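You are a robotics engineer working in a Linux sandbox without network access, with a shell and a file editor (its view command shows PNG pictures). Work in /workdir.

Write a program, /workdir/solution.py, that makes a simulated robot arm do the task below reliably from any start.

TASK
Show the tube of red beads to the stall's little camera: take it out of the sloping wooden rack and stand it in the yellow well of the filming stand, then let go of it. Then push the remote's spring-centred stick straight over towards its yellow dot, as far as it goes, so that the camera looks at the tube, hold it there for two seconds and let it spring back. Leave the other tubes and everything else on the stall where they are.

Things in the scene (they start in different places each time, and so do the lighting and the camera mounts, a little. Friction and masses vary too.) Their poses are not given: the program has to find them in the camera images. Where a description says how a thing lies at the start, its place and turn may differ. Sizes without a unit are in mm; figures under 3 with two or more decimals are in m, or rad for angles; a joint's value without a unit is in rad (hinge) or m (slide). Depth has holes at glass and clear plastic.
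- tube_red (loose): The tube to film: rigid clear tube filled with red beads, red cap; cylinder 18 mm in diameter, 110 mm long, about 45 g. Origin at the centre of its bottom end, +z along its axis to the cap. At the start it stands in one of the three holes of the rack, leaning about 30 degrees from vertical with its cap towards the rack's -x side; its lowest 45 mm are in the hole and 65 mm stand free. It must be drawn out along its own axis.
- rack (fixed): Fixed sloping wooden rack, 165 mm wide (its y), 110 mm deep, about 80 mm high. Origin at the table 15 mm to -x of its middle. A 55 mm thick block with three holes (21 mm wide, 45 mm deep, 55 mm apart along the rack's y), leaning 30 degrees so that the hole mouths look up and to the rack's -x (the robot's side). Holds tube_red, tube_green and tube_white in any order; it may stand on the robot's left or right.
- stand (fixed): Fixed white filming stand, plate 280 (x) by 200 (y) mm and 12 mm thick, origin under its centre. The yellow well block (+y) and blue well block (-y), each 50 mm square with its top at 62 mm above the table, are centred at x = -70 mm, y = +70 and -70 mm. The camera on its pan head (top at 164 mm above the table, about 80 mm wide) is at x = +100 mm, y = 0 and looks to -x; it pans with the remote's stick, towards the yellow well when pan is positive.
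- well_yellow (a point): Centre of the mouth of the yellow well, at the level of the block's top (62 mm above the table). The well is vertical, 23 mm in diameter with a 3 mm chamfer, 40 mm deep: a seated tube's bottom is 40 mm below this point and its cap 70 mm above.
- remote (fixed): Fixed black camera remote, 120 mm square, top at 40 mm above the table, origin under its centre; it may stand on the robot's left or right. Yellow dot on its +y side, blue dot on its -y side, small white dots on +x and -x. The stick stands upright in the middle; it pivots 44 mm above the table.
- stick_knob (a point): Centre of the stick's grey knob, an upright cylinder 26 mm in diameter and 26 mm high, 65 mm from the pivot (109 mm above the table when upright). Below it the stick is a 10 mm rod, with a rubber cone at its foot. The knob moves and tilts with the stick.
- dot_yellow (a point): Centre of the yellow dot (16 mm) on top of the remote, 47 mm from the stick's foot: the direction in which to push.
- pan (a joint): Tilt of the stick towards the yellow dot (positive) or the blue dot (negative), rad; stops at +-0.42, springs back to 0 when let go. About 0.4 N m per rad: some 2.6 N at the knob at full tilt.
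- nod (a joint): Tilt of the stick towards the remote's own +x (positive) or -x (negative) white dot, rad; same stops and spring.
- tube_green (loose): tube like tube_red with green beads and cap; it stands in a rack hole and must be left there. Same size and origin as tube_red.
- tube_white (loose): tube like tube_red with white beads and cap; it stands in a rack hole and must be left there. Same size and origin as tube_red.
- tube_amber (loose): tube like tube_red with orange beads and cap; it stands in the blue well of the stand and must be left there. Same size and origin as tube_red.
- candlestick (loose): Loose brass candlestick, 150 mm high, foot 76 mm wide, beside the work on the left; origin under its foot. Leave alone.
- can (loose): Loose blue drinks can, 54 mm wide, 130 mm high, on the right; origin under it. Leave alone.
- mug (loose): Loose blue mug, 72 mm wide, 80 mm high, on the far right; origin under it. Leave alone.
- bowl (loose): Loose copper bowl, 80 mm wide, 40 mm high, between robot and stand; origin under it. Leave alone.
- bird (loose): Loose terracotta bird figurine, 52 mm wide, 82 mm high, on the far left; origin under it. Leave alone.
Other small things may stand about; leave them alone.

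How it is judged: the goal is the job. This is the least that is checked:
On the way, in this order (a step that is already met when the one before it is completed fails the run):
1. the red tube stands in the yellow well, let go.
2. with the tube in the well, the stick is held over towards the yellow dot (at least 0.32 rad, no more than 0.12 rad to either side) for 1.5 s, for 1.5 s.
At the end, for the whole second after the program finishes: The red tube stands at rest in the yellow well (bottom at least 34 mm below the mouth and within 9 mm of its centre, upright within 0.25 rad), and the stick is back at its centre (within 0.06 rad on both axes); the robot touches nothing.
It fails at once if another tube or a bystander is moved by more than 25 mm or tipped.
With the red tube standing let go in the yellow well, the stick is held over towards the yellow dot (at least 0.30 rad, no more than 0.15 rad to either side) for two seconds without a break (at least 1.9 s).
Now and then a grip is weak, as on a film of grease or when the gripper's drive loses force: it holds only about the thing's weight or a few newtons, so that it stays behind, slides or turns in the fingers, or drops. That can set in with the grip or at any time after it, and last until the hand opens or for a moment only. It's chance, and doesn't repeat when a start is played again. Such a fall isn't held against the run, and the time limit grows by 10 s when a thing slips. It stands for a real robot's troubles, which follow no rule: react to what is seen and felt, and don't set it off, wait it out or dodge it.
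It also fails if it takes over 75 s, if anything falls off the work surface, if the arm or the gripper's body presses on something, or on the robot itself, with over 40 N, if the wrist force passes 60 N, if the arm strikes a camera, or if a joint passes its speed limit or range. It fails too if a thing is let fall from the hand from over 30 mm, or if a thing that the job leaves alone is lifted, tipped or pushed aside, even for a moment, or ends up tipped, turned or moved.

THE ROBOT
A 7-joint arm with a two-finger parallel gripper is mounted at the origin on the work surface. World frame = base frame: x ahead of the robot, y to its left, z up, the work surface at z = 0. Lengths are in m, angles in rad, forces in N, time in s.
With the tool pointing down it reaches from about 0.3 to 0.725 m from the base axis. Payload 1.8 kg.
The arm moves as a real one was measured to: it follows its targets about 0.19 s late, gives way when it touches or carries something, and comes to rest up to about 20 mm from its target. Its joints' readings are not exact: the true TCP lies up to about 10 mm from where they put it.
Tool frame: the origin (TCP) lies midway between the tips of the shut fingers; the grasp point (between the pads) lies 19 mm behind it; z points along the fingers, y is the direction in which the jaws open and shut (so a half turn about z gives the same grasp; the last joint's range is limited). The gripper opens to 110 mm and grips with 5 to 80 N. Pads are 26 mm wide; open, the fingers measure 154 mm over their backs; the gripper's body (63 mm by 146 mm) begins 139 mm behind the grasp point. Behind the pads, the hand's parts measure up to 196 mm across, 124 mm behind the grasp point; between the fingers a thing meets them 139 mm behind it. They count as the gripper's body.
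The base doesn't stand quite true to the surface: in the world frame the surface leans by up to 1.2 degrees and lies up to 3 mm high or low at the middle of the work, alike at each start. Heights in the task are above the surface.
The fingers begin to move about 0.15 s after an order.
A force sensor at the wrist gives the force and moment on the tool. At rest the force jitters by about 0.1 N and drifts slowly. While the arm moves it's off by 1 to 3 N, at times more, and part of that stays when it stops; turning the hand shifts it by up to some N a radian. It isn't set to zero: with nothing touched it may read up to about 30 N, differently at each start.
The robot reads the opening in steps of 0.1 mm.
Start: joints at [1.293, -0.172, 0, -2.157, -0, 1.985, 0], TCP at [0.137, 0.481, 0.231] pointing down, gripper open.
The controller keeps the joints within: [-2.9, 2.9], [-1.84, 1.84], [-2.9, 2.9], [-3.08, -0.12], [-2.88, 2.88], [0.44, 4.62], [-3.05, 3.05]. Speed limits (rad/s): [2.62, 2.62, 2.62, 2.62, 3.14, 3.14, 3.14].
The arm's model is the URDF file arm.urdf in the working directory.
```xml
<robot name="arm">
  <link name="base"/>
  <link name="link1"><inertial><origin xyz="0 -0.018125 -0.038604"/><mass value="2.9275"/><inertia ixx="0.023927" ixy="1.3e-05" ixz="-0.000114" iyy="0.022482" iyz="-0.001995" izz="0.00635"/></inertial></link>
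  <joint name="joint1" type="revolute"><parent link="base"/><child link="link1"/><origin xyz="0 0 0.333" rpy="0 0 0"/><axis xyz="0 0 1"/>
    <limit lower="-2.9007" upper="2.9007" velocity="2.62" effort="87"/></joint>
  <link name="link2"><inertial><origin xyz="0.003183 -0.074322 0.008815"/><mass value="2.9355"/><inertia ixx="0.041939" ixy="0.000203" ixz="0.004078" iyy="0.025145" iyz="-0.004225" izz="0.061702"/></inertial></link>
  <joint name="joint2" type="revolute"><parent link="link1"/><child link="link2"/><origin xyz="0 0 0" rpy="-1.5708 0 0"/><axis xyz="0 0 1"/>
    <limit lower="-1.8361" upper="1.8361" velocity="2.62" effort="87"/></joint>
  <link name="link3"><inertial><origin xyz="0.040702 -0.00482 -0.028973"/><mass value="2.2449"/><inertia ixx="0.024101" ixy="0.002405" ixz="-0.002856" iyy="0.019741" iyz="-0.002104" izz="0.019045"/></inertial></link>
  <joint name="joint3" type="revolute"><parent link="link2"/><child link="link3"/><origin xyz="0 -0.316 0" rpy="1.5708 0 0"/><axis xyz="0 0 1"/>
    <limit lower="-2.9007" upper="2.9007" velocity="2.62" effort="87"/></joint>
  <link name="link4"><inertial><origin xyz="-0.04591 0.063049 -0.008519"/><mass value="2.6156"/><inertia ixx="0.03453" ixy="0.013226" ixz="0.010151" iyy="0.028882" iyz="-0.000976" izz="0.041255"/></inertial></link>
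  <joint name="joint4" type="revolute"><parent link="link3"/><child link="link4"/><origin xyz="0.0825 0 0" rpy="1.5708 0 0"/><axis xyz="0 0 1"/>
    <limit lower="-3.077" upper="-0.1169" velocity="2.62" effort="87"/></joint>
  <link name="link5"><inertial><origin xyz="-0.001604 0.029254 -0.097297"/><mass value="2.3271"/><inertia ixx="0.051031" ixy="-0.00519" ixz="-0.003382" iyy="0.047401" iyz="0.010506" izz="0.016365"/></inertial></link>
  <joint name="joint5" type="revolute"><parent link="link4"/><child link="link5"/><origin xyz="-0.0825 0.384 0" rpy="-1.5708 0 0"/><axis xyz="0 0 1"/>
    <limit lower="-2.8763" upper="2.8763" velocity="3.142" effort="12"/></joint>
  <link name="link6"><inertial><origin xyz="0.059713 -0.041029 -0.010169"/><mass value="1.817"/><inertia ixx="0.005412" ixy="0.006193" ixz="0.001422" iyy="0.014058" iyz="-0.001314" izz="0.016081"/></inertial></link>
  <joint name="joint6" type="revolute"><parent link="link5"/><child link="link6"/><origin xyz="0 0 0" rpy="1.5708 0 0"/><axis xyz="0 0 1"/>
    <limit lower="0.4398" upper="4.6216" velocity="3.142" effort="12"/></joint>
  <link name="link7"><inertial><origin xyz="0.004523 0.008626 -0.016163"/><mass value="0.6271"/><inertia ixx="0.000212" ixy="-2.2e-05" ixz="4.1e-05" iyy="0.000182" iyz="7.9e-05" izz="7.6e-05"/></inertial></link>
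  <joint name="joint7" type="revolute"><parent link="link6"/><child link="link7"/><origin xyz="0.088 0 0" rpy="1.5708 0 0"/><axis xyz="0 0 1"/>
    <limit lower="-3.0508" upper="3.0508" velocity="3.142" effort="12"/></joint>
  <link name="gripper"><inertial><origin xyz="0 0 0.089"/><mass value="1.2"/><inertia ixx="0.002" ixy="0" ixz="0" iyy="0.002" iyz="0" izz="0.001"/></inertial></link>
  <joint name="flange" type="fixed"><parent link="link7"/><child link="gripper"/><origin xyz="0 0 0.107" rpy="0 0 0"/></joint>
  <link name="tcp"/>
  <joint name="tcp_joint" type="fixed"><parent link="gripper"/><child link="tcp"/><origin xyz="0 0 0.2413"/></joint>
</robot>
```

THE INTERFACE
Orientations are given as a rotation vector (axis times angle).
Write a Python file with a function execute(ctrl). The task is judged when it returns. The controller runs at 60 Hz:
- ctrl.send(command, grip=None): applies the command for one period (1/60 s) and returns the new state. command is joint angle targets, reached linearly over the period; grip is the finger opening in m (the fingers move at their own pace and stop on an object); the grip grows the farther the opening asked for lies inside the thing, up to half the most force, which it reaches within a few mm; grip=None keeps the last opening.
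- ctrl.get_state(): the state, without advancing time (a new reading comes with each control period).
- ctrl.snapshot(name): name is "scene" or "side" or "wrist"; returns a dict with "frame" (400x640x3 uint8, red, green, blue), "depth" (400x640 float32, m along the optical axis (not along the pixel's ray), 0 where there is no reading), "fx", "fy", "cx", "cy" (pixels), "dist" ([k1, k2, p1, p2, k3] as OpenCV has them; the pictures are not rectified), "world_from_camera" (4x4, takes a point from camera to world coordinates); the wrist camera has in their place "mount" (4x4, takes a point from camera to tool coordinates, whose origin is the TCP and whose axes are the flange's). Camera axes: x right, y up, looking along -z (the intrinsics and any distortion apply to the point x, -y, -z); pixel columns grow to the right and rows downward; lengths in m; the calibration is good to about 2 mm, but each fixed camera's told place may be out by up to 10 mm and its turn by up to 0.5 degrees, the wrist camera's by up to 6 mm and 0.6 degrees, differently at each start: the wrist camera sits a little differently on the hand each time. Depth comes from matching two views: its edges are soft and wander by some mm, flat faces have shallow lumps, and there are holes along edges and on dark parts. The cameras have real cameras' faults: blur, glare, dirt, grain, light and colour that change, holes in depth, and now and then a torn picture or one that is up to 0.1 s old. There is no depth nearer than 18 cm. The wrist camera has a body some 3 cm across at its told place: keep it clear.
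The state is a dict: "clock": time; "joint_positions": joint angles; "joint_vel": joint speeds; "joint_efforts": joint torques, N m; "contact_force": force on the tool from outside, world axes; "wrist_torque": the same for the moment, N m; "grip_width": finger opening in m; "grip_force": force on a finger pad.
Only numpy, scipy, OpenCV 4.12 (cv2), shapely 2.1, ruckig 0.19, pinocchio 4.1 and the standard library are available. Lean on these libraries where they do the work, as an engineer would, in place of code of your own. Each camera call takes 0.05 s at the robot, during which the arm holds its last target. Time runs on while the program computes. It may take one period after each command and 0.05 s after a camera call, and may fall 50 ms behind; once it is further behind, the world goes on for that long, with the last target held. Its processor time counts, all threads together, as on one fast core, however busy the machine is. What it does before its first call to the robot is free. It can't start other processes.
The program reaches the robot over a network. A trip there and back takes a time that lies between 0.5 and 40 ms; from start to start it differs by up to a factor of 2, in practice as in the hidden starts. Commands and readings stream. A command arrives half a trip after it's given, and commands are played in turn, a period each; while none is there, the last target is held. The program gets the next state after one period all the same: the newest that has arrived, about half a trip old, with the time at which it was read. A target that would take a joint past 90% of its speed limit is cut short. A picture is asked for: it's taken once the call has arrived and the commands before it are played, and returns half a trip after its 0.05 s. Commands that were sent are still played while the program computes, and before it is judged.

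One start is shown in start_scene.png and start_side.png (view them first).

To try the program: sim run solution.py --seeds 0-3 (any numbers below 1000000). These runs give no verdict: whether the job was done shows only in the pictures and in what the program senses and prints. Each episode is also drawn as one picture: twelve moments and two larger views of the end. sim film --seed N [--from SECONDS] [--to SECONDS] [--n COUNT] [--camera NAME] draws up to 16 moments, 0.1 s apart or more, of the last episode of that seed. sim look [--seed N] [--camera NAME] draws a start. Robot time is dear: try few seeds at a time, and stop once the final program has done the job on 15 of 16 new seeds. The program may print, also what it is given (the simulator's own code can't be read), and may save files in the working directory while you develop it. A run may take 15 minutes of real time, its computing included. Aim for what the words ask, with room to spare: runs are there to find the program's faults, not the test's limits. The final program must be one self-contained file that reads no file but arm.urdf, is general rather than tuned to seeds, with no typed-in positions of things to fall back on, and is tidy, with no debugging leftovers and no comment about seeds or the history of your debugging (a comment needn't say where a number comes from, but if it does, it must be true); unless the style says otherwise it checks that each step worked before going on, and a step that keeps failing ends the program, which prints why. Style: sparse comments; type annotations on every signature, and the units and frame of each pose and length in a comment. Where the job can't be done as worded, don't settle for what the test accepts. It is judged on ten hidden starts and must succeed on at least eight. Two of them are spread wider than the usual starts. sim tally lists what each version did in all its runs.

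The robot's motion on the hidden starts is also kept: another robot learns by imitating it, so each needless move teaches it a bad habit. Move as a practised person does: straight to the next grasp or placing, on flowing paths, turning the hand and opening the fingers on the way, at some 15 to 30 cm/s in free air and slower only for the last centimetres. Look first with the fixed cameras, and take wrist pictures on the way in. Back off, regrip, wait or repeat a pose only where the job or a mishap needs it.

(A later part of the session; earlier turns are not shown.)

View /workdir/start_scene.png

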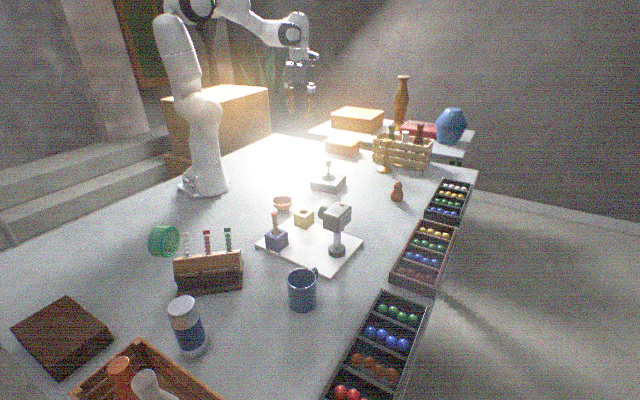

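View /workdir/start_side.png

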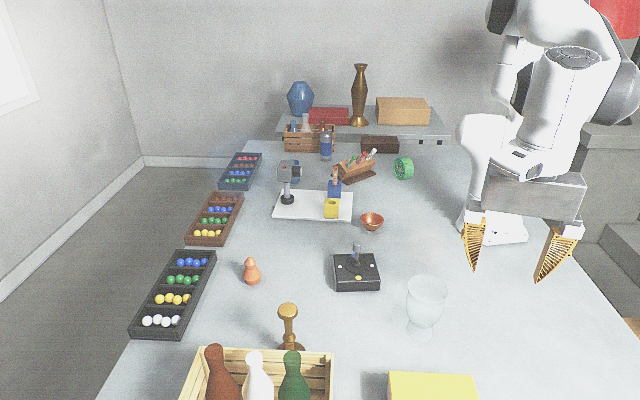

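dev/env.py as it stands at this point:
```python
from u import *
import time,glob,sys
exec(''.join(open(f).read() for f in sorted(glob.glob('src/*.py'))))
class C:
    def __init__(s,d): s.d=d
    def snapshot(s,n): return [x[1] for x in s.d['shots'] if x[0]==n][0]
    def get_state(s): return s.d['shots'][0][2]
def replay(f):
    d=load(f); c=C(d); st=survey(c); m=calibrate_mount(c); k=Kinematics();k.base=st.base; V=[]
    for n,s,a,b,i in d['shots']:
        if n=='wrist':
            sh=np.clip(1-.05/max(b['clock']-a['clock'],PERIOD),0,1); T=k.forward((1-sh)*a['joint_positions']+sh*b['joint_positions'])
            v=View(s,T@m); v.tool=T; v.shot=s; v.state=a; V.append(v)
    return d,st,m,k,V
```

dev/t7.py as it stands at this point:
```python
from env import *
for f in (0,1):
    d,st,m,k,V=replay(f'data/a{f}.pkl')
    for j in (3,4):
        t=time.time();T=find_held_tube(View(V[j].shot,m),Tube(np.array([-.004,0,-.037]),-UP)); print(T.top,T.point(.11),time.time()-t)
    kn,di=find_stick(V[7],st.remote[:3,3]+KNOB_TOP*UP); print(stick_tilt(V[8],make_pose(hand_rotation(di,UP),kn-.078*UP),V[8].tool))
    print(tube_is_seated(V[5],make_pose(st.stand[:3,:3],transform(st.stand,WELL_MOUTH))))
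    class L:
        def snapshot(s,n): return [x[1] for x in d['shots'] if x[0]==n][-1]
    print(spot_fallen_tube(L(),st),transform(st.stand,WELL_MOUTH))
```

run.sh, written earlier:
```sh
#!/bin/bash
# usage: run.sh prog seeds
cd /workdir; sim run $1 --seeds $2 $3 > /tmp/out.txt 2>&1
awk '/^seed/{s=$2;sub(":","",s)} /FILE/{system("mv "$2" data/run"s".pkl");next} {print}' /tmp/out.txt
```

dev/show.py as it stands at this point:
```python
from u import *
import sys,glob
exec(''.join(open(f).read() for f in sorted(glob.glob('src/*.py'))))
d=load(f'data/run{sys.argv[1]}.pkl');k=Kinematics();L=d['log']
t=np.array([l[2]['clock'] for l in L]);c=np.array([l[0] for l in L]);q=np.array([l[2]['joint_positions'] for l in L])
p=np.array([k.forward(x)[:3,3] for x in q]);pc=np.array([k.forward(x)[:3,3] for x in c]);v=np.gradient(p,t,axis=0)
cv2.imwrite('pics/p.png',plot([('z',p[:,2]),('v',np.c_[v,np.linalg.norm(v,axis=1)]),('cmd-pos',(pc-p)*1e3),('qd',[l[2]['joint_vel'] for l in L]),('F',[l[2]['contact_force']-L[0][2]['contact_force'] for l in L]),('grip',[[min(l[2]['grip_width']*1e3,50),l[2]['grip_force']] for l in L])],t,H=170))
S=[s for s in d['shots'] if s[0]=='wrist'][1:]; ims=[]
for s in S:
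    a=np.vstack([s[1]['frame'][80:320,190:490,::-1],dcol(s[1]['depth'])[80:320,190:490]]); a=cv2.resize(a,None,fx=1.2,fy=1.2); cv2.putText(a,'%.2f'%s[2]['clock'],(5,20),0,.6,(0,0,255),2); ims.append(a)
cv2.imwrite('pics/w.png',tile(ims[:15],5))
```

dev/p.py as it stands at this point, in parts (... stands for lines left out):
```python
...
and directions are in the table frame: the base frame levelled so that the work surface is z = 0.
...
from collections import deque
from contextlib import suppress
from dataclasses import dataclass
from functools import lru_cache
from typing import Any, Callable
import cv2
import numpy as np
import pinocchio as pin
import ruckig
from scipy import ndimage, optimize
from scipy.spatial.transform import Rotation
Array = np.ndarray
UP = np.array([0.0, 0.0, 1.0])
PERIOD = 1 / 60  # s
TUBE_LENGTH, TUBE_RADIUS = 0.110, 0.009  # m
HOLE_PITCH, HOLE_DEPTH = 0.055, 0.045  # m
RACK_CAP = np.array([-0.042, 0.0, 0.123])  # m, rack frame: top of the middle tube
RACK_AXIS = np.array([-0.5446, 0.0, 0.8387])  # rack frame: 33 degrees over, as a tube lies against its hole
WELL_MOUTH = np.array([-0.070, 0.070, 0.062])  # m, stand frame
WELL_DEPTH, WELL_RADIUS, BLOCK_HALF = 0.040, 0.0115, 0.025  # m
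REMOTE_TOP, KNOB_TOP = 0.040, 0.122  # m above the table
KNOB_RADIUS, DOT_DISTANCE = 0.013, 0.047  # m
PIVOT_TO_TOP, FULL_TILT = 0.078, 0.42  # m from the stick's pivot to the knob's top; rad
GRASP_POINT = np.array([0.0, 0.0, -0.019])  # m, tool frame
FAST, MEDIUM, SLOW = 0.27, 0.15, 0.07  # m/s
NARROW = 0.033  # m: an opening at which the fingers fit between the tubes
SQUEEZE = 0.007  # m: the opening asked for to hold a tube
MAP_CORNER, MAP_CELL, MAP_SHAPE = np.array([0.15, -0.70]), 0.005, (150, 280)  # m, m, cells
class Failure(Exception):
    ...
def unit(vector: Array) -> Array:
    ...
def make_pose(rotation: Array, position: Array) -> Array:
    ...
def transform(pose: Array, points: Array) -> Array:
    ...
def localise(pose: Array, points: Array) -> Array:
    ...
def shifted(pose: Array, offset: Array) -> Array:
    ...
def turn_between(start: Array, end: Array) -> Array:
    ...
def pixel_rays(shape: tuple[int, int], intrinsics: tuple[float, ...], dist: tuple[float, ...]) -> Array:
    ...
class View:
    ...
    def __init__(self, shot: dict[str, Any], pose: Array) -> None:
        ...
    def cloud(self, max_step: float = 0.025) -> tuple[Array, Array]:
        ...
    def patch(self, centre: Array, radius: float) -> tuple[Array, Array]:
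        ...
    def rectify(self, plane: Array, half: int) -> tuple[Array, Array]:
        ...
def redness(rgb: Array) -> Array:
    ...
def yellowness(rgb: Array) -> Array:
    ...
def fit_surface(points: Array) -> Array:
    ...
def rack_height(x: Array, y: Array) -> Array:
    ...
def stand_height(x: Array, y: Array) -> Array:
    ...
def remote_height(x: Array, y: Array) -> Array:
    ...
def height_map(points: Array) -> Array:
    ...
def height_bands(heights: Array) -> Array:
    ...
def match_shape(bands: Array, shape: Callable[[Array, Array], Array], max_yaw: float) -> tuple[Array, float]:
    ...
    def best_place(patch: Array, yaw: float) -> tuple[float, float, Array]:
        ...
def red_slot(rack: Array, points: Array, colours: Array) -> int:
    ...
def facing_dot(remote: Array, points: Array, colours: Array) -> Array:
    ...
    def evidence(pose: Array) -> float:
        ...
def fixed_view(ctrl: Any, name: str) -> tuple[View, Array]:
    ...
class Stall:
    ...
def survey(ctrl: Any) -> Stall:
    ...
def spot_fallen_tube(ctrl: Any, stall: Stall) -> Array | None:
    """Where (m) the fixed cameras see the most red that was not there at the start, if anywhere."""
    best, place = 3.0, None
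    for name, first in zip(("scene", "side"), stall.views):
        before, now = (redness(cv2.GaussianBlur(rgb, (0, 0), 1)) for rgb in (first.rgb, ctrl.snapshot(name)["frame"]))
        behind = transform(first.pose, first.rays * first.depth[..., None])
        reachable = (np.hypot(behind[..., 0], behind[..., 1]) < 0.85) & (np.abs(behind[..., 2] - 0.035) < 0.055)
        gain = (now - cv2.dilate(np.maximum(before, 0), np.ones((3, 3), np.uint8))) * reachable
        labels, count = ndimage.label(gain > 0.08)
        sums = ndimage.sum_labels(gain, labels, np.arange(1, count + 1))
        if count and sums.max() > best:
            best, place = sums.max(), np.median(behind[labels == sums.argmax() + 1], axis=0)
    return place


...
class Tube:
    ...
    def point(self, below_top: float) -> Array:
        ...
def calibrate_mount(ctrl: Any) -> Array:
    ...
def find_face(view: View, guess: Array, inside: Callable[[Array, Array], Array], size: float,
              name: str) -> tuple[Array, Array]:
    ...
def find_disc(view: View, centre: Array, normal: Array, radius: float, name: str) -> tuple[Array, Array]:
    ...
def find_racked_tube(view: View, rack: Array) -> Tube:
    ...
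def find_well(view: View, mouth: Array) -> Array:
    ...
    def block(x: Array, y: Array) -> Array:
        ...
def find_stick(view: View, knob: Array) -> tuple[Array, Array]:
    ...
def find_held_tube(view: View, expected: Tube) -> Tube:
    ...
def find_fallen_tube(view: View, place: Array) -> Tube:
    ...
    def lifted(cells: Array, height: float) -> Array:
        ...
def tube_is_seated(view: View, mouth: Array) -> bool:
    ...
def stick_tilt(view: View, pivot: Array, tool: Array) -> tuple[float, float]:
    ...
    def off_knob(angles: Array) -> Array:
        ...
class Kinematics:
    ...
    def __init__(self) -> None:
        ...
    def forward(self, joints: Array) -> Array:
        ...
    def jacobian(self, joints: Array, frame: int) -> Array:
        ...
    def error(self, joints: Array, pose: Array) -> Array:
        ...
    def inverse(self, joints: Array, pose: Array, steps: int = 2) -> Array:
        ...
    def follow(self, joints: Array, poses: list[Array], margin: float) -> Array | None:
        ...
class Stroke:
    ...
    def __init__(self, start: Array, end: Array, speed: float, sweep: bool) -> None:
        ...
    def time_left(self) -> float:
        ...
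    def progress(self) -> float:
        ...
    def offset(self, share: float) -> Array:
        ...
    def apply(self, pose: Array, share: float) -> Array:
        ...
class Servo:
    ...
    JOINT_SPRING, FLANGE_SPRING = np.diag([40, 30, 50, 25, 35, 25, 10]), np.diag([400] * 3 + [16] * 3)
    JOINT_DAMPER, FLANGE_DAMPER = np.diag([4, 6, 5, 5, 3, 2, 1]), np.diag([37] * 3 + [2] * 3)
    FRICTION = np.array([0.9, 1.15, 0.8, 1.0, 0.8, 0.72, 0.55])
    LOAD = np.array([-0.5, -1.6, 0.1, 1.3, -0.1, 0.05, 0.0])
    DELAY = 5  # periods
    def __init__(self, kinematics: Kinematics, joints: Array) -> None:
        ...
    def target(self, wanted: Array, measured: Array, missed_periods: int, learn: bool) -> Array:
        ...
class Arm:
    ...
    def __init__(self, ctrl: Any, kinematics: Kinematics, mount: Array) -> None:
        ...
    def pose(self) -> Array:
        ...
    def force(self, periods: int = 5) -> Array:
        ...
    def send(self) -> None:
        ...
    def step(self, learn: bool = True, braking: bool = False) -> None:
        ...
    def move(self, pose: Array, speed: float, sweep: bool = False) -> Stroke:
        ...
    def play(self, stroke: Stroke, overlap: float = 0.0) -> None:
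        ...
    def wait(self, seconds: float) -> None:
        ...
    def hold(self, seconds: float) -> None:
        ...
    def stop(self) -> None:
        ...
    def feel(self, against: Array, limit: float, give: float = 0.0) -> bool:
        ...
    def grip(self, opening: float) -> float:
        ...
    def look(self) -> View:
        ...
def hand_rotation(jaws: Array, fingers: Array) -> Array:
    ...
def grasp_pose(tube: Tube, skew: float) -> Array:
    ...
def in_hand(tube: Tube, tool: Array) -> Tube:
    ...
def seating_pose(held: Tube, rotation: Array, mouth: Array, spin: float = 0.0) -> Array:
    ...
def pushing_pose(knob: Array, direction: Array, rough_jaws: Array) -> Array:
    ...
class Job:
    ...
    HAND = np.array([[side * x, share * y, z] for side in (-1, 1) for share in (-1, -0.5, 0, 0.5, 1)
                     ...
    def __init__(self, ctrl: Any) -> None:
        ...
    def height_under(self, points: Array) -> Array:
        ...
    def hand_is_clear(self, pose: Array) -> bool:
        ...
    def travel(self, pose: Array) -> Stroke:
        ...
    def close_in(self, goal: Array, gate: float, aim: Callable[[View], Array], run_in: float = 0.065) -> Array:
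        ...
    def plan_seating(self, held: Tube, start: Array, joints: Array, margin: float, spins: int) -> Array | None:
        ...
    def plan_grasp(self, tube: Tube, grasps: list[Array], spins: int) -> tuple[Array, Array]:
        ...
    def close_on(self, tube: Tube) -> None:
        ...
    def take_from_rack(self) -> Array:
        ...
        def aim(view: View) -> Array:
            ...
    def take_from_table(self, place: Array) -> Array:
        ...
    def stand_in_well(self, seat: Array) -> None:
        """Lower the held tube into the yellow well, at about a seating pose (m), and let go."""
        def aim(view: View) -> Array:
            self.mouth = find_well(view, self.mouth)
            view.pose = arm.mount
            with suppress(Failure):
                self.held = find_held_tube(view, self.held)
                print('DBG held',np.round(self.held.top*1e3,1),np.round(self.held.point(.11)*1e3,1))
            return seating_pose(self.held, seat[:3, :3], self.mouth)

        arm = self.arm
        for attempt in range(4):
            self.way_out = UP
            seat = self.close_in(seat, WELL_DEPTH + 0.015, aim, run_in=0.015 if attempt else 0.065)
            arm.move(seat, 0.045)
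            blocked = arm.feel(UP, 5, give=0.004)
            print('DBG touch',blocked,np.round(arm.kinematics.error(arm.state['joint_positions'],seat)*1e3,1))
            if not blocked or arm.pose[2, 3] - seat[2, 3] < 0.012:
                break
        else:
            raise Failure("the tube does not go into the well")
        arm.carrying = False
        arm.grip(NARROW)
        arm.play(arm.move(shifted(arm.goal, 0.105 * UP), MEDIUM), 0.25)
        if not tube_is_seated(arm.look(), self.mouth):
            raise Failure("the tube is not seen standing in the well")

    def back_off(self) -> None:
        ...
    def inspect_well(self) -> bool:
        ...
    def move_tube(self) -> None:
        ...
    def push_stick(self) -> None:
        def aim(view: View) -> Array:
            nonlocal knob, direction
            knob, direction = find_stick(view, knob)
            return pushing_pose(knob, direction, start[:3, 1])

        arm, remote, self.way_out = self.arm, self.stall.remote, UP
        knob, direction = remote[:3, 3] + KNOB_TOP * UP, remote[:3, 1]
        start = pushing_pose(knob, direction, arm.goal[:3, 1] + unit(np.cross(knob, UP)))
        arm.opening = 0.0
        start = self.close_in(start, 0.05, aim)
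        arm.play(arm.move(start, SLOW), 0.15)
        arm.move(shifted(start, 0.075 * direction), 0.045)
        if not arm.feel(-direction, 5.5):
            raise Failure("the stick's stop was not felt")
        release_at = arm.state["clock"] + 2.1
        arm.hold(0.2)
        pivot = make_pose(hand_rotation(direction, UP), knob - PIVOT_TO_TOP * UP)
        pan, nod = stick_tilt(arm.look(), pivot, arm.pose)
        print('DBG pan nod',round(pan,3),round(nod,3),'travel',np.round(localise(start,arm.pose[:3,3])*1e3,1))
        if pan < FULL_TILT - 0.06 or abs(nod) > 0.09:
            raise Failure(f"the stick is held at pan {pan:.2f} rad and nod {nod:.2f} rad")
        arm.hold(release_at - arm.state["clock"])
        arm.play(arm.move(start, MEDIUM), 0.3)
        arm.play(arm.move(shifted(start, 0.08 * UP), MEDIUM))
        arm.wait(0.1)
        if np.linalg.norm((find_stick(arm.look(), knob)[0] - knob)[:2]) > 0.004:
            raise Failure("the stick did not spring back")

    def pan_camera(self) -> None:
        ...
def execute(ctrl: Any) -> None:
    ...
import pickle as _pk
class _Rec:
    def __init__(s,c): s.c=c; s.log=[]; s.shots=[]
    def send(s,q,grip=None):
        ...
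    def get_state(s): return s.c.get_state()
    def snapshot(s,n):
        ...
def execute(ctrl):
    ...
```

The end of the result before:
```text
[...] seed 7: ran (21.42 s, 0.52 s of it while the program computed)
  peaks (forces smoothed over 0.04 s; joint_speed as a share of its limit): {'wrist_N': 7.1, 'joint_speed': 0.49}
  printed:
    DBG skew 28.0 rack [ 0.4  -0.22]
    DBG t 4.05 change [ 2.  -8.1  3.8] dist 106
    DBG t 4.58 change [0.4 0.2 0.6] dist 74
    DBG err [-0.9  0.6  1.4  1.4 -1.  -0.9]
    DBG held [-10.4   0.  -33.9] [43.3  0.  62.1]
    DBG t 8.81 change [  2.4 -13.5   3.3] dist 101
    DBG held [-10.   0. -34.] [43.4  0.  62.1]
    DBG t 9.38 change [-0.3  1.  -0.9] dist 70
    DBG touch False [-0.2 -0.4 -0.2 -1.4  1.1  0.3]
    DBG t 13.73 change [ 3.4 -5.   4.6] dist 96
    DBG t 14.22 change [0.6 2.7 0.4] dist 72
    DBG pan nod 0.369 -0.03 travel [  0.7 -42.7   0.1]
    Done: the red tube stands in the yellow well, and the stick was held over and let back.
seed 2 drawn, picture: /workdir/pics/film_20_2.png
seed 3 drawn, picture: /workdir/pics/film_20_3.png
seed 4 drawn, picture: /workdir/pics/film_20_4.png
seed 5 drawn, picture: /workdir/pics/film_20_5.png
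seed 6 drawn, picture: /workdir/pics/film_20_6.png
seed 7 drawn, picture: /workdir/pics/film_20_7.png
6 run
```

```bash
cd /workdir; cat > dev/t8.py <<'E'
from env import *
ims=[]
for f,j in (('a0',8),('a1',8),('run2',8),('run3',8),('run7',8)):
    d,st,m,k,V=replay(f'data/{f}.pkl')
    kn,di=find_stick(V[7],st.remote[:3,3]+KNOB_TOP*UP); F=make_pose(hand_rotation(di,UP),kn-.078*UP); v=V[j]
    P=v.patch(transform(F,np.array([0,.02,.07])),.04)[0]; _,a,h=localise(v.tool,P).T; L=localise(F,P); ok=(abs(a)>.006-.5*h)&(np.linalg.norm(L,axis=1)>.056)
    Q=L@pin.exp3(np.array([-.42,0,0])); im=np.full((700,363,3),255,np.uint8)
    for p,o in zip(Q,ok):
        c=(0,0,0) if o else (0,200,255)
        cv2.circle(im,(int(180+p[1]*7000),int(150-p[0]*7000)),1,c);cv2.circle(im,(int(180+p[1]*7000),int(950-p[2]*7000)),1,c)
    cv2.circle(im,(180,150),91,(0,0,255)); cv2.rectangle(im,(89,950-546),(271,950-364),(0,0,255))
    o=[im]
    for vv in (V[7],v):
        c,H=vv.rectify(shifted(F,-.004*UP),60); print(f,np.nanmedian(H)); c=cv2.resize(c[...,::-1],None,fx=3,fy=3)
        for p in ((181,322),(181,40),(40,181),(322,181)): cv2.circle(c,p,24,(0,0,255))
        o.append(c)
    ims.append(np.vstack(o))
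cv2.imwrite('pics/w.png',tile(ims,5))
E
python3 dev/show.py 3; python3 dev/t8.py
```

View /workdir/pics/w.png

View /workdir/pics/p.png

```text
a0 0.0008187612114100712
a0 0.0008798062145877333
a1 0.0016988886396901853
a1 0.0020290947517963426
run2 0.0014603993066360926
run2 0.002731018146443706
run3 0.001106102147256996
run3 0.0012839178408857038
run7 0.0010436305002146234
run7 0.0011409954141192308
```

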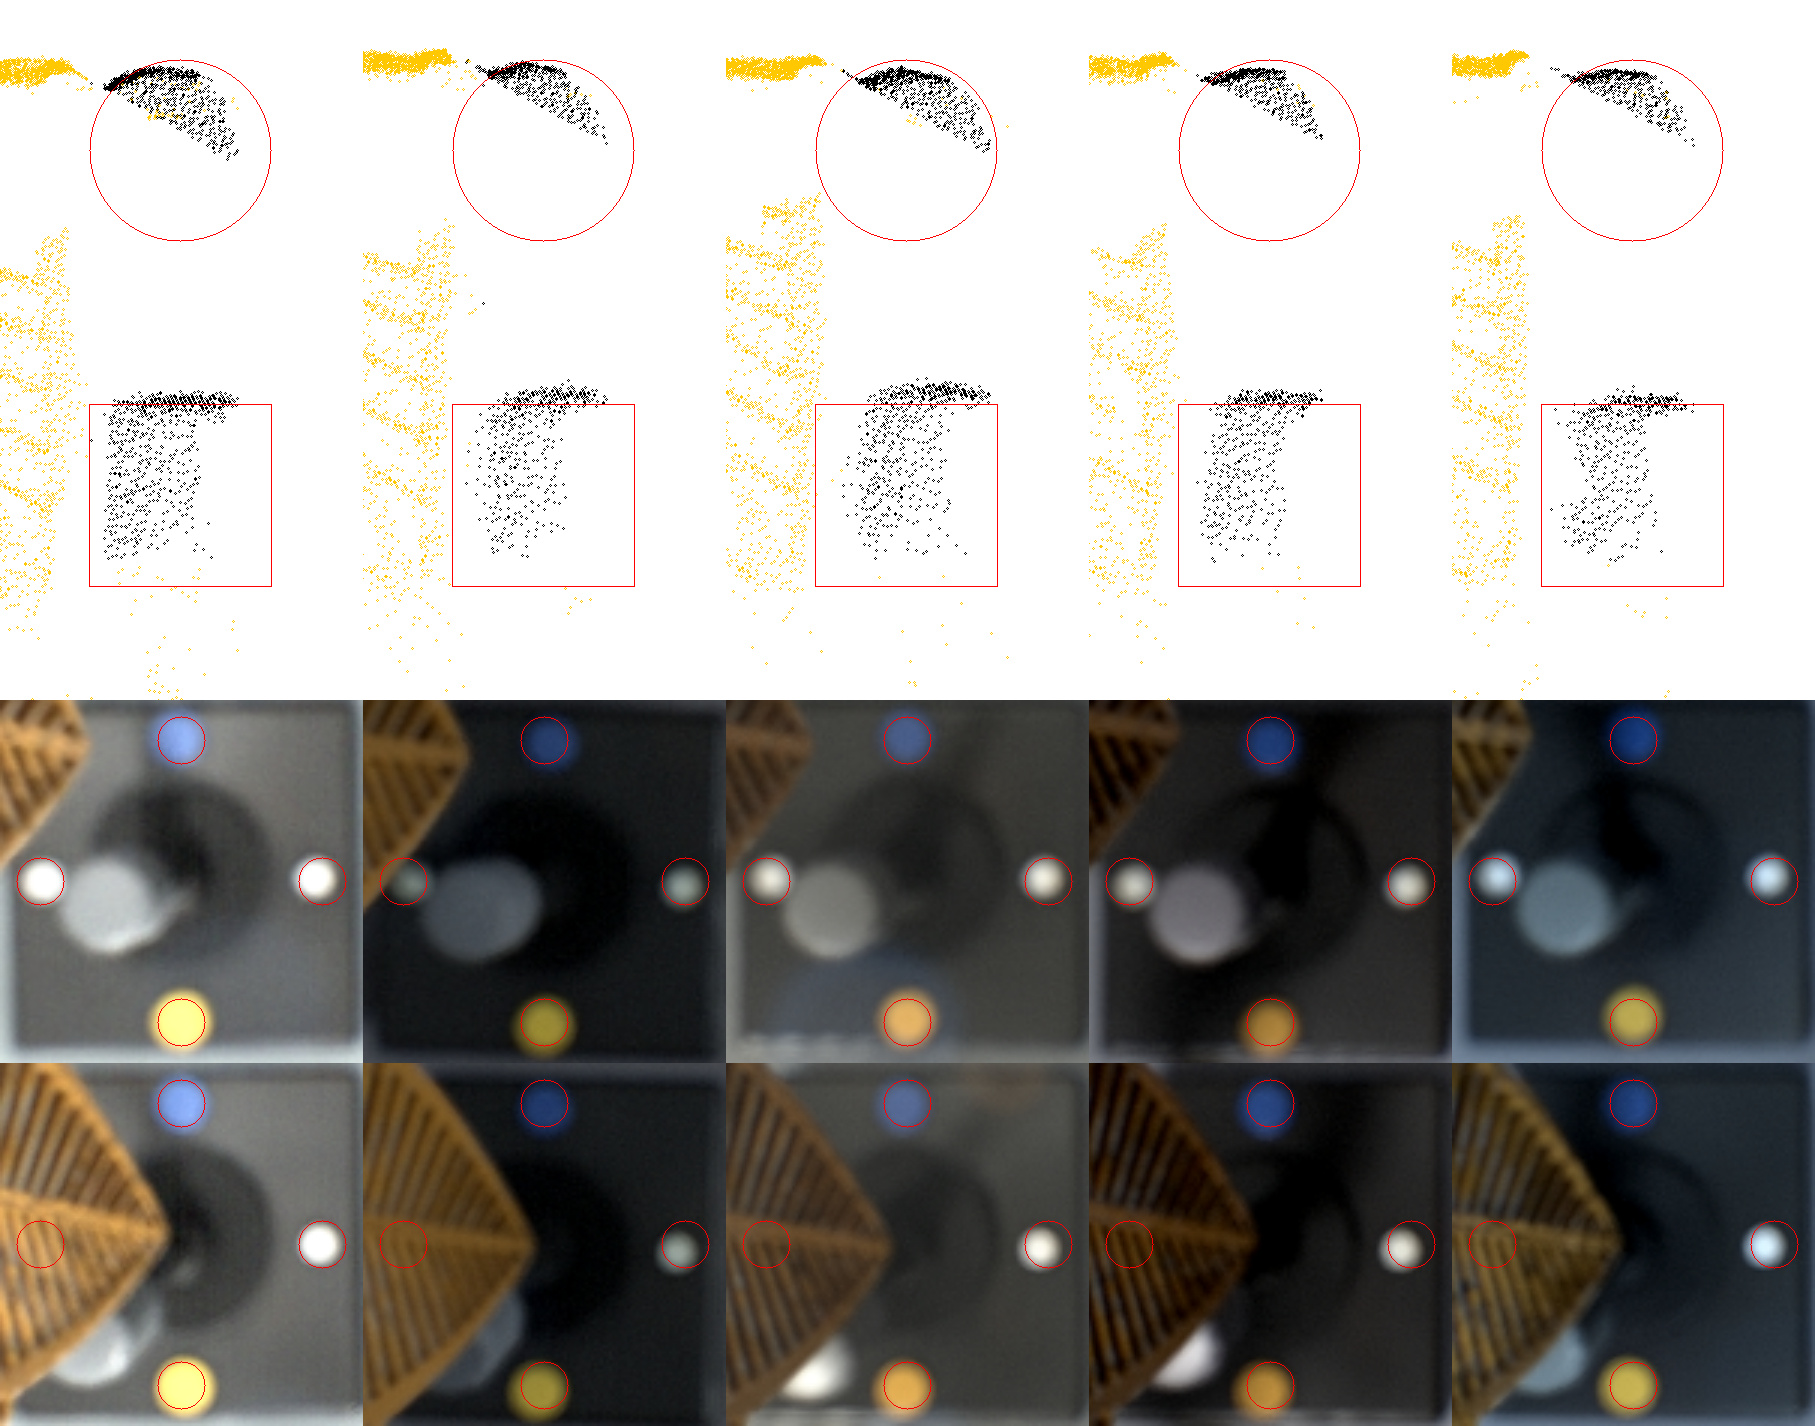

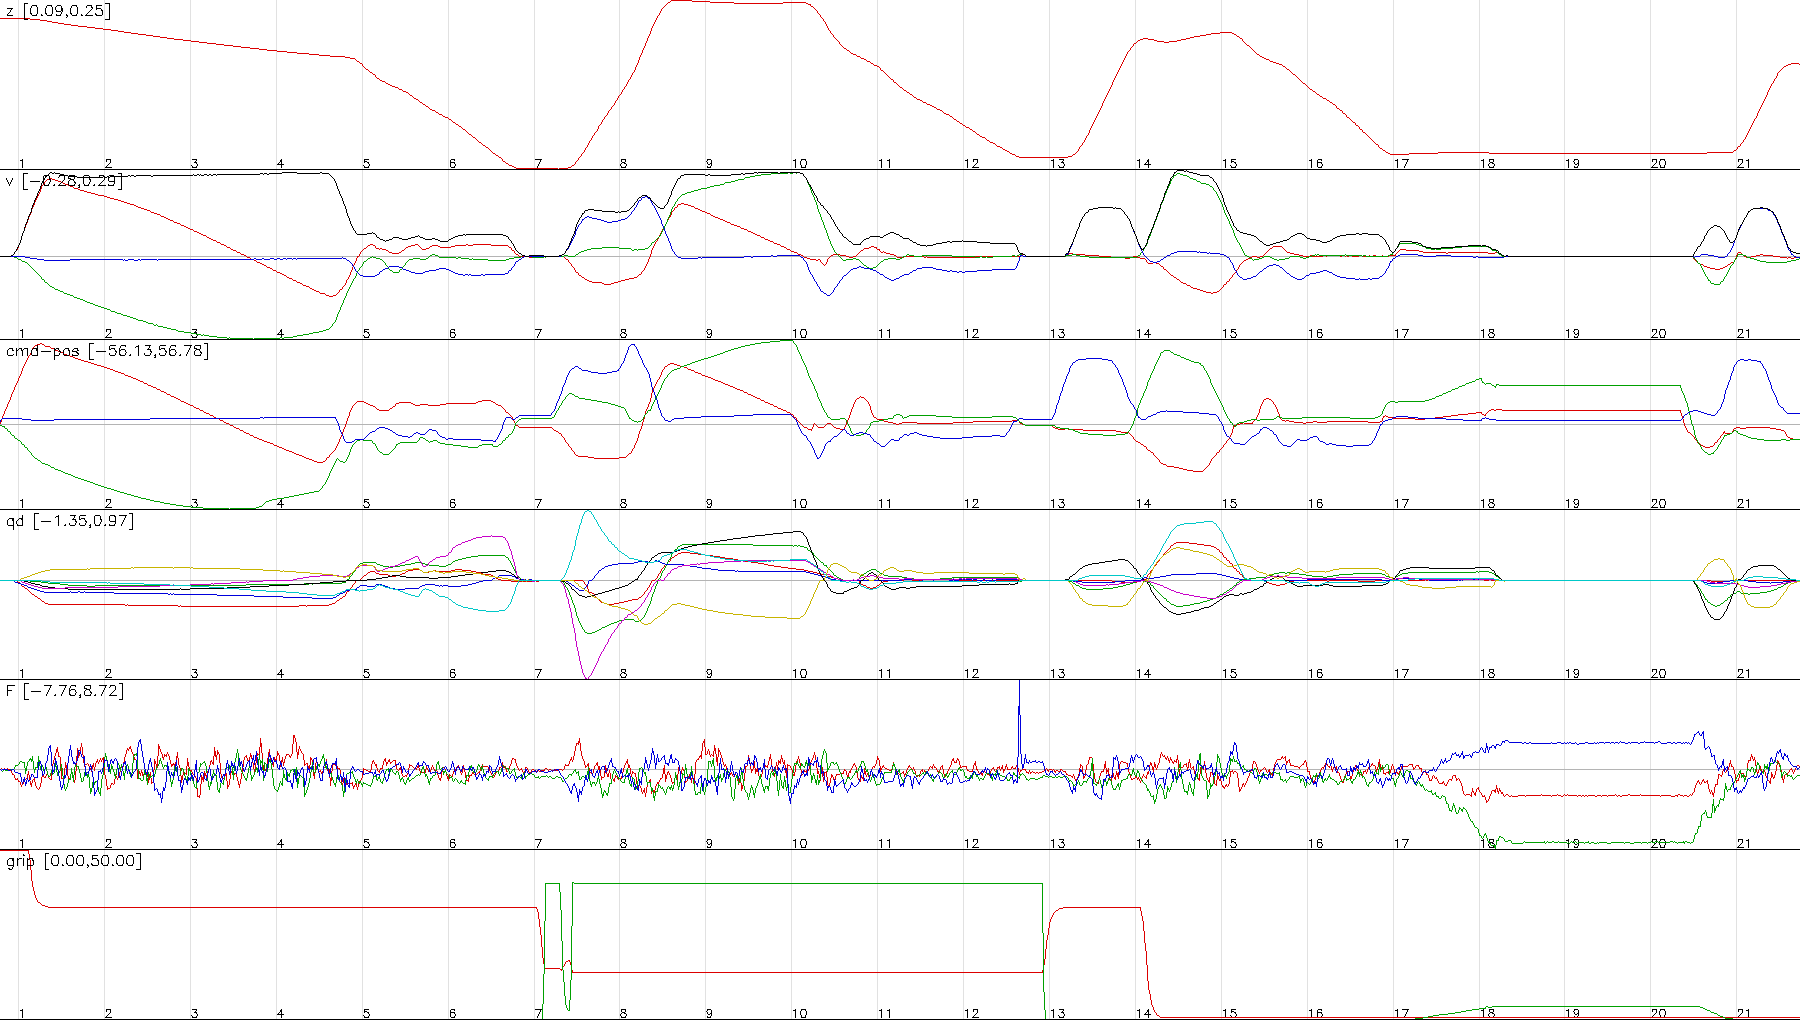

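```bash
cd /workdir; cat > dev/t9.py <<'E'
from env import *
ims=[]
for f in sys.argv[1:]:
    d,st,m,k,V=replay(f'data/{f}.pkl'); S=[s for s in d['shots'] if s[0]=='wrist']
    kn,di=find_stick(V[-3],st.remote[:3,3]+KNOB_TOP*UP); R=hand_rotation(di,UP)
    L=d['log'][S[-3][4]:S[-1][4]]; p=np.array([(k.forward(l[2]['joint_positions'])[:3,3]-kn)@R for l in L]);F=np.array([l[2]['contact_force'] for l in L])@R;F-=F[:40].mean(0)
    im=np.full((450,600,3),255,np.uint8);im[::30]=225;im[:,::100]=200;im[330]=0
    for j,c in ((1,(0,0,255)),(2,(255,0,0))):
        cv2.polylines(im,[np.c_[500+p[:,1]*1e4-100,330+F[:,j]*30].astype(np.int32)],False,c)
    ims.append(im); print(f,p[p[:,1].argmax()],np.round(S[3][2]['joint_positions'],2),np.round(S[2][2]['joint_positions'],2))
cv2.imwrite('pics/p.png',tile(ims,3))
E
python3 dev/t9.py run{2..7}
```

View /workdir/pics/p.png

```text
run2 [-0.0001  0.0055 -0.0277] [ 0.29  0.38 -0.38 -1.51  0.17  1.5   0.02] [ 0.83  0.12 -0.2  -2.03 -0.16  2.31  0.88]
run3 [ 0.0004  0.0031 -0.0265] [ 0.49  0.41 -0.41 -1.46  0.24  1.62  0.32] [ 0.07 -0.25 -0.78 -2.48 -0.04  2.63 -0.41]
run4 [-0.0003  0.0019 -0.0275] [ 0.32  0.19 -0.45 -1.78  0.2   1.58  0.28] [ 0.8  -0.23 -0.08 -2.41 -0.26  2.26  1.32]
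run5 [-0.0001  0.0025 -0.0261] [ 0.59  0.17 -0.43 -1.8   0.12  1.72  0.16] [-0.12  0.11 -0.86 -2.14  0.52  2.35 -1.26]
run6 [-0.001   0.0027 -0.0271] [ 0.43  0.05 -0.41 -1.92  0.09  1.75  0.21] [ 1.   -0.03 -0.   -2.22 -0.44  2.26  1.53]
run7 [ 0.0006  0.0031 -0.0261] [ 0.42  0.51 -0.38 -1.35  0.31  1.32  0.25] [ 0.08 -0.63 -0.53 -2.69 -0.35  2.16  0.09]
```

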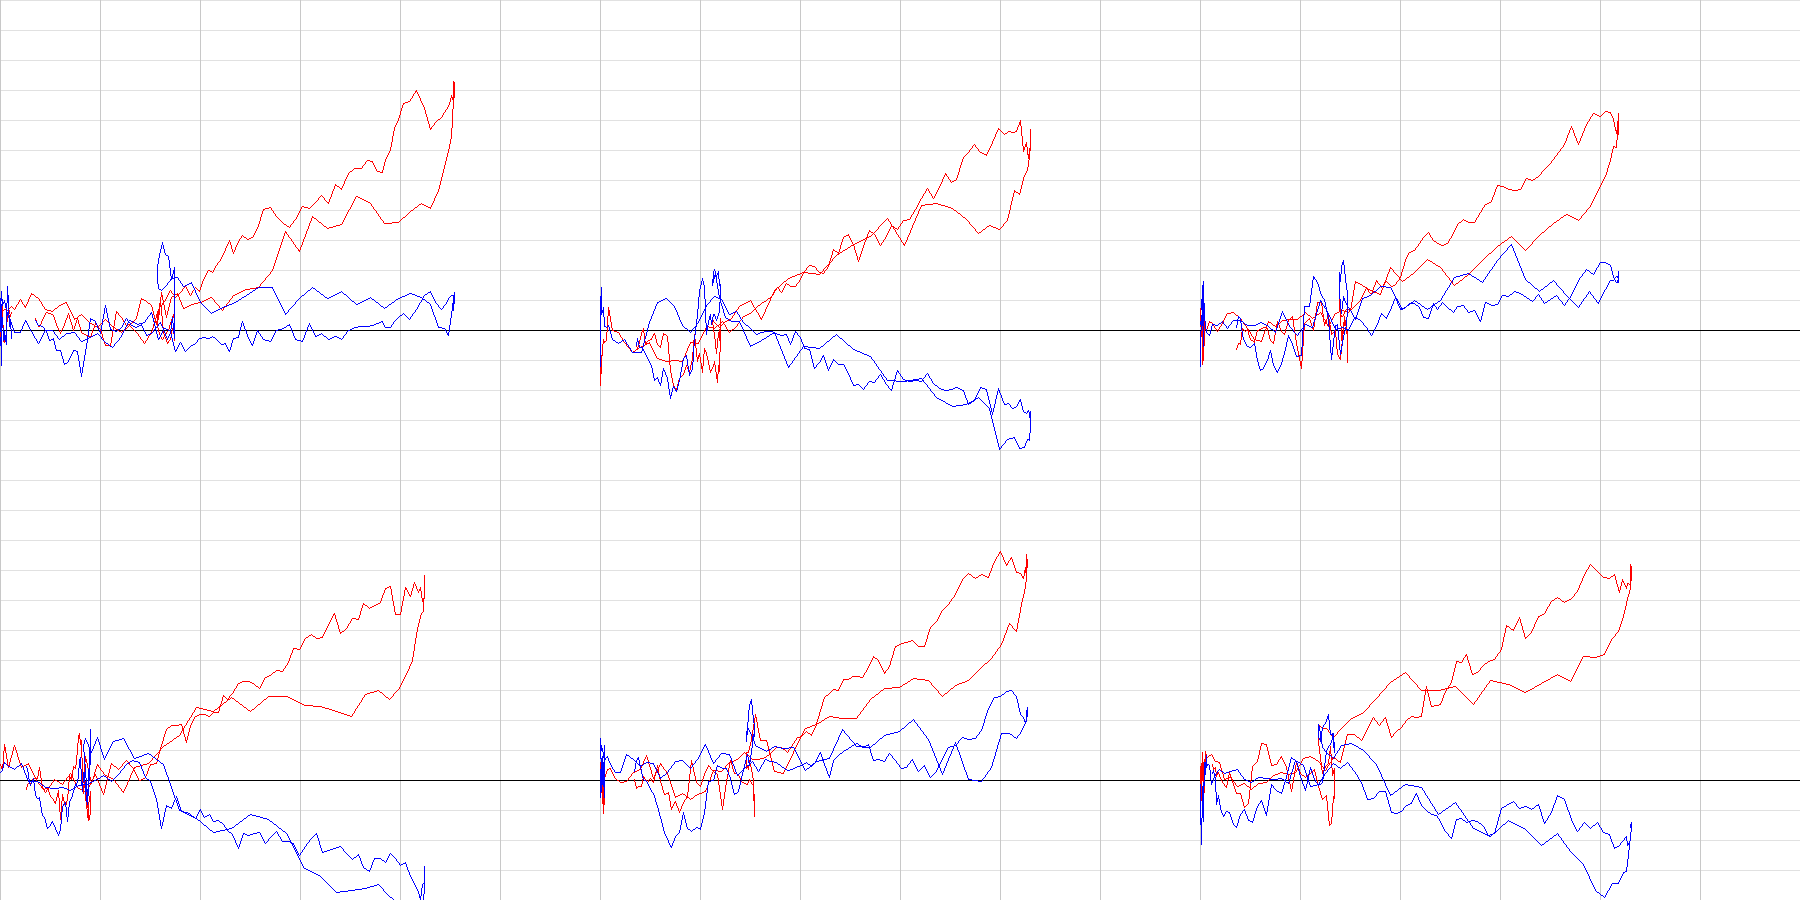

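```bash
cd /workdir; cat > dev/ed.py <<'E'
def sub(f,*pairs):
    f='/workdir/src/'+f+'.py'; s=open(f).read()
    for a,b in pairs:
        assert a in s,a
        s=s.replace(a,b)
    open(f,'w').write(s)
E
cd dev; python3 - <<'E'
from ed import sub
sub('6_job',("arm.feel(-direction, 5.5)","arm.feel(-direction, 10)"),
("arm.play(arm.move(shifted(arm.goal, 0.105 * UP), MEDIUM), 0.25)","arm.play(arm.move(shifted(arm.goal, 0.12 * UP), MEDIUM), 0.37)"))
sub('3_survey',('''        before, now = (redness(cv2.GaussianBlur(rgb, (0, 0), 1)) for rgb in (first.rgb, ctrl.snapshot(name)["frame"]))
        behind = transform(first.pose, first.rays * first.depth[..., None])
''','''        latest = View(ctrl.snapshot(name), first.pose)
        before, now = (redness(cv2.GaussianBlur(view.rgb, (0, 0), 1)) for view in (first, latest))
        behind, ahead = (transform(view.pose, view.rays * view.depth[..., None]) for view in (first, latest))
        robot = ndimage.binary_dilation((latest.depth > 0) & (ahead[..., 2] > 0.17), iterations=5)
'''),("np.uint8))) * reachable","np.uint8))) * (reachable & ~robot)"))
E
cd ..; python3 dev/t7.py | grep 0.062
cat > dev/inj.py <<'E'

_send=_Rec.send
def _faulty(s,q,grip=None):
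    st=s.c.get_state()
    if not hasattr(s,'t0') and st['grip_force']>30: s.t0=st['clock']
    if hasattr(s,'t0') and T_A<st['clock']-s.t0<T_B and grip<0.02: grip=W_F
    return _send(s,q,grip)
_Rec.send=_faulty
E
cat src/*.py dev/rec.py > dev/p.py; (cat dev/p.py; echo "T_A,T_B,W_F=0.3,0.9,0.020"; cat dev/inj.py) > dev/q.py; dev/run.sh dev/q.py 8;  (cat dev/p.py; echo "T_A,T_B,W_F=2.3,2.6,0.020"; cat dev/inj.py) > dev/q.py; dev/run.sh dev/q.py 9-10; python3 dev/t9.py run8
```

View /workdir/pics/p.png

```text
[ 0.4239 -0.1251  0.0044] [ 0.4986 -0.0287  0.062 ]
[ 0.3421  0.3291 -0.0034] [0.4608 0.1254 0.062 ]
seed 8: ran (26.27 s, 0.61 s of it while the program computed)
  peaks (forces smoothed over 0.04 s; joint_speed as a share of its limit): {'wrist_N': 13.32, 'joint_speed': 0.3}
  printed:
    DBG skew 12.0 rack [0.39  0.385]
    DBG t 2.41 change [ 2.3 12.2 10.8] dist 101
    DBG t 3.09 change [-0.1  1.3 -0.5] dist 64
    DBG err [-0.5 -0.4  0.7 -0.4 -0.2  0.2]
    Looking for the tube again: the tube slipped out of the fingers.
    DBG skew 12.0 rack [0.39  0.385]
    DBG t 7.02 change [ 3.1 13.3 10.9] dist 100
    DBG t 7.70 change [-1.2  1.3 -0.6] dist 64
    DBG err [-0.4 -0.4  0.7 -0.4 -0.2  0.3]
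    DBG held [ -5.8   0.  -37.5] [19.2  0.  69.6]
    DBG t 12.39 change [ 1.1 -2.4  3.7] dist 102
    DBG held [ -5.7   0.  -37.4] [18.6  0.  69.9]
    DBG t 12.86 change [ 0.6  0.2 -0.6] dist 80
    DBG touch False [ 0.2 -0.2 -0.3 -1.3 -0.4  0.5]
    DBG t 17.92 change [-12.3  -4.5   4. ] dist 97
    DBG t 18.62 change [ 0.8 -0.2 -0.6] dist 58
    DBG pan nod 0.455 -0.033 travel [ -1.2 -49.7   1.1]
    Done: the red tube stands in the yellow well, and the stick was held over and let back.
seed 8 drawn, picture: /workdir/pics/film_21_8.png
1 run
seed 9: ran (19.08 s, 0.62 s of it while the program computed)
  peaks (forces smoothed over 0.04 s; joint_speed as a share of its limit): {'wrist_N': 1.97, 'joint_speed': 0.31}
  printed:
    DBG skew 12.0 rack [ 0.57  -0.385]
    DBG t 5.08 change [-0.4 -9.  15.9] dist 94
    DBG t 5.69 change [ 0.1 -1.   0.2] dist 69
    DBG err [-0.6  0.6  2.1  1.3 -1.6 -0.9]
    Looking for the tube again: the tube slipped out of the fingers.
    DBG spotted [0.64299963 0.09394562 0.01329298]
    DBG fallen Tube(top=array([0.67564206, 0.12477557, 0.0306639 ]), axis=array([ 0.28001806,  0.29154035, -0.91465519])) [0.64299963 0.09394562 0.01329298]
    DBG fallen Tube(top=array([0.67581886, 0.12432218, 0.03043831]), axis=array([ 0.28680672,  0.28762389, -0.91379122])) [0.66024107 0.10874085 0.08096994]
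    Looking for the tube again: the tube is out of reach, or there is no room for the hand.
    DBG spotted [0.64228829 0.09320951 0.01329298]
    DBG fallen Tube(top=array([0.67598803, 0.12458292, 0.03031885]), axis=array([ 0.28607925,  0.29005596, -0.91325035])) [0.64228829 0.09320951 0.01329298]
    DBG fallen Tube(top=array([0.67548718, 0.12489891, 0.03067515]), axis=array([ 0.28232471,  0.29570609, -0.91260652])) [0.66025367 0.10862985 0.08054762]
    Looking for the tube again: the tube is out of reach, or there is no room for the hand.
    DBG spotted [0.64189471 0.09320951 0.01329298]
    DBG fallen Tube(top=array([0.67618266, 0.12421129, 0.03047007]), axis=array([ 0.29194729,  0.28647459, -0.91252347])) [0.64189471 0.09320951 0.01329298]
    DBG fallen Tube(top=array([0.67612012, 0.12396508, 0.03045441]), axis=array([ 0.29090554,  0.28424046, -0.91355423])) [0.66012556 0.10845519 0.08065886]
    Looking for the tube again: the tube is out of reach, or there is no room for the hand.
    DBG spotted [0.64187933 0.09356124 0.01332772]
    DBG fallen Tube(top=array([0.67565654, 0.12431909, 0.03087997]), axis=array([ 0.28985931,  0.29053832, -0.91190409])) [0.64187933 0.09356124 0.01332772]
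    DBG fallen Tube(top=array([0.6761672 , 0.12438889, 0.03097342]), axis=array([ 0.29140711,  0.28646253, -0.9126999 ])) [0.65971428 0.10833949 0.0810347 ]
    Looking for the tube again: the tube is out of reach, or there is no room for the hand.
    DBG spotted [0.6420915  0.09356124 0.01332772]
    Gave up: five tries did not get the tube into the well.
seed 10: ran (20.86 s, 0.6 s of it while the program computed)
  peaks (forces smoothed over 0.04 s; joint_speed as a share of its limit): {'wrist_N': 14.12, 'joint_speed': 0.42}
  printed:
    DBG skew 12.0 rack [0.61  0.305]
    DBG t 2.92 change [-0.7 -6.6  5.2] dist 100
    DBG t 3.50 change [0.1 0.3 0. ] dist 71
    DBG err [-1.1 -0.1  1.4  0.1  0.2 -0.4]
    DBG held [ -5.2   0.  -37.9] [20.5  0.  69.1]
    DBG t 7.17 change [  5.9 -13.    0.8] dist 106
    DBG held [12.3  0.  21.9] [ 56.    0.  122.8]
    DBG t 7.74 change [ 0.7 -0.1 63.3] dist 9
    Looking for the tube again: the tube slipped out of the fingers.
    DBG spotted [ 0.54193751 -0.00080825  0.04472806]
    DBG t 12.73 change [ -4.6 -15.8   5.8] dist 95
    DBG t 13.35 change [ 0.7  0.6 -0.1] dist 64
    DBG pan nod 0.429 -0.014 travel [ -1.5 -44.8   1.9]
    Done: the red tube stands in the yellow well, and the stick was held over and let back.
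seed 9 drawn, picture: /workdir/pics/film_23_9.png
seed 10 drawn, picture: /workdir/pics/film_23_10.png
2 run
run8 [-0.0004  0.0095 -0.0272] [ 1.   -0.41  0.04 -2.45 -0.26  2.28  0.88] [ 0.97 -0.23  0.06 -2.51 -0.37  2.52  1.02]
```

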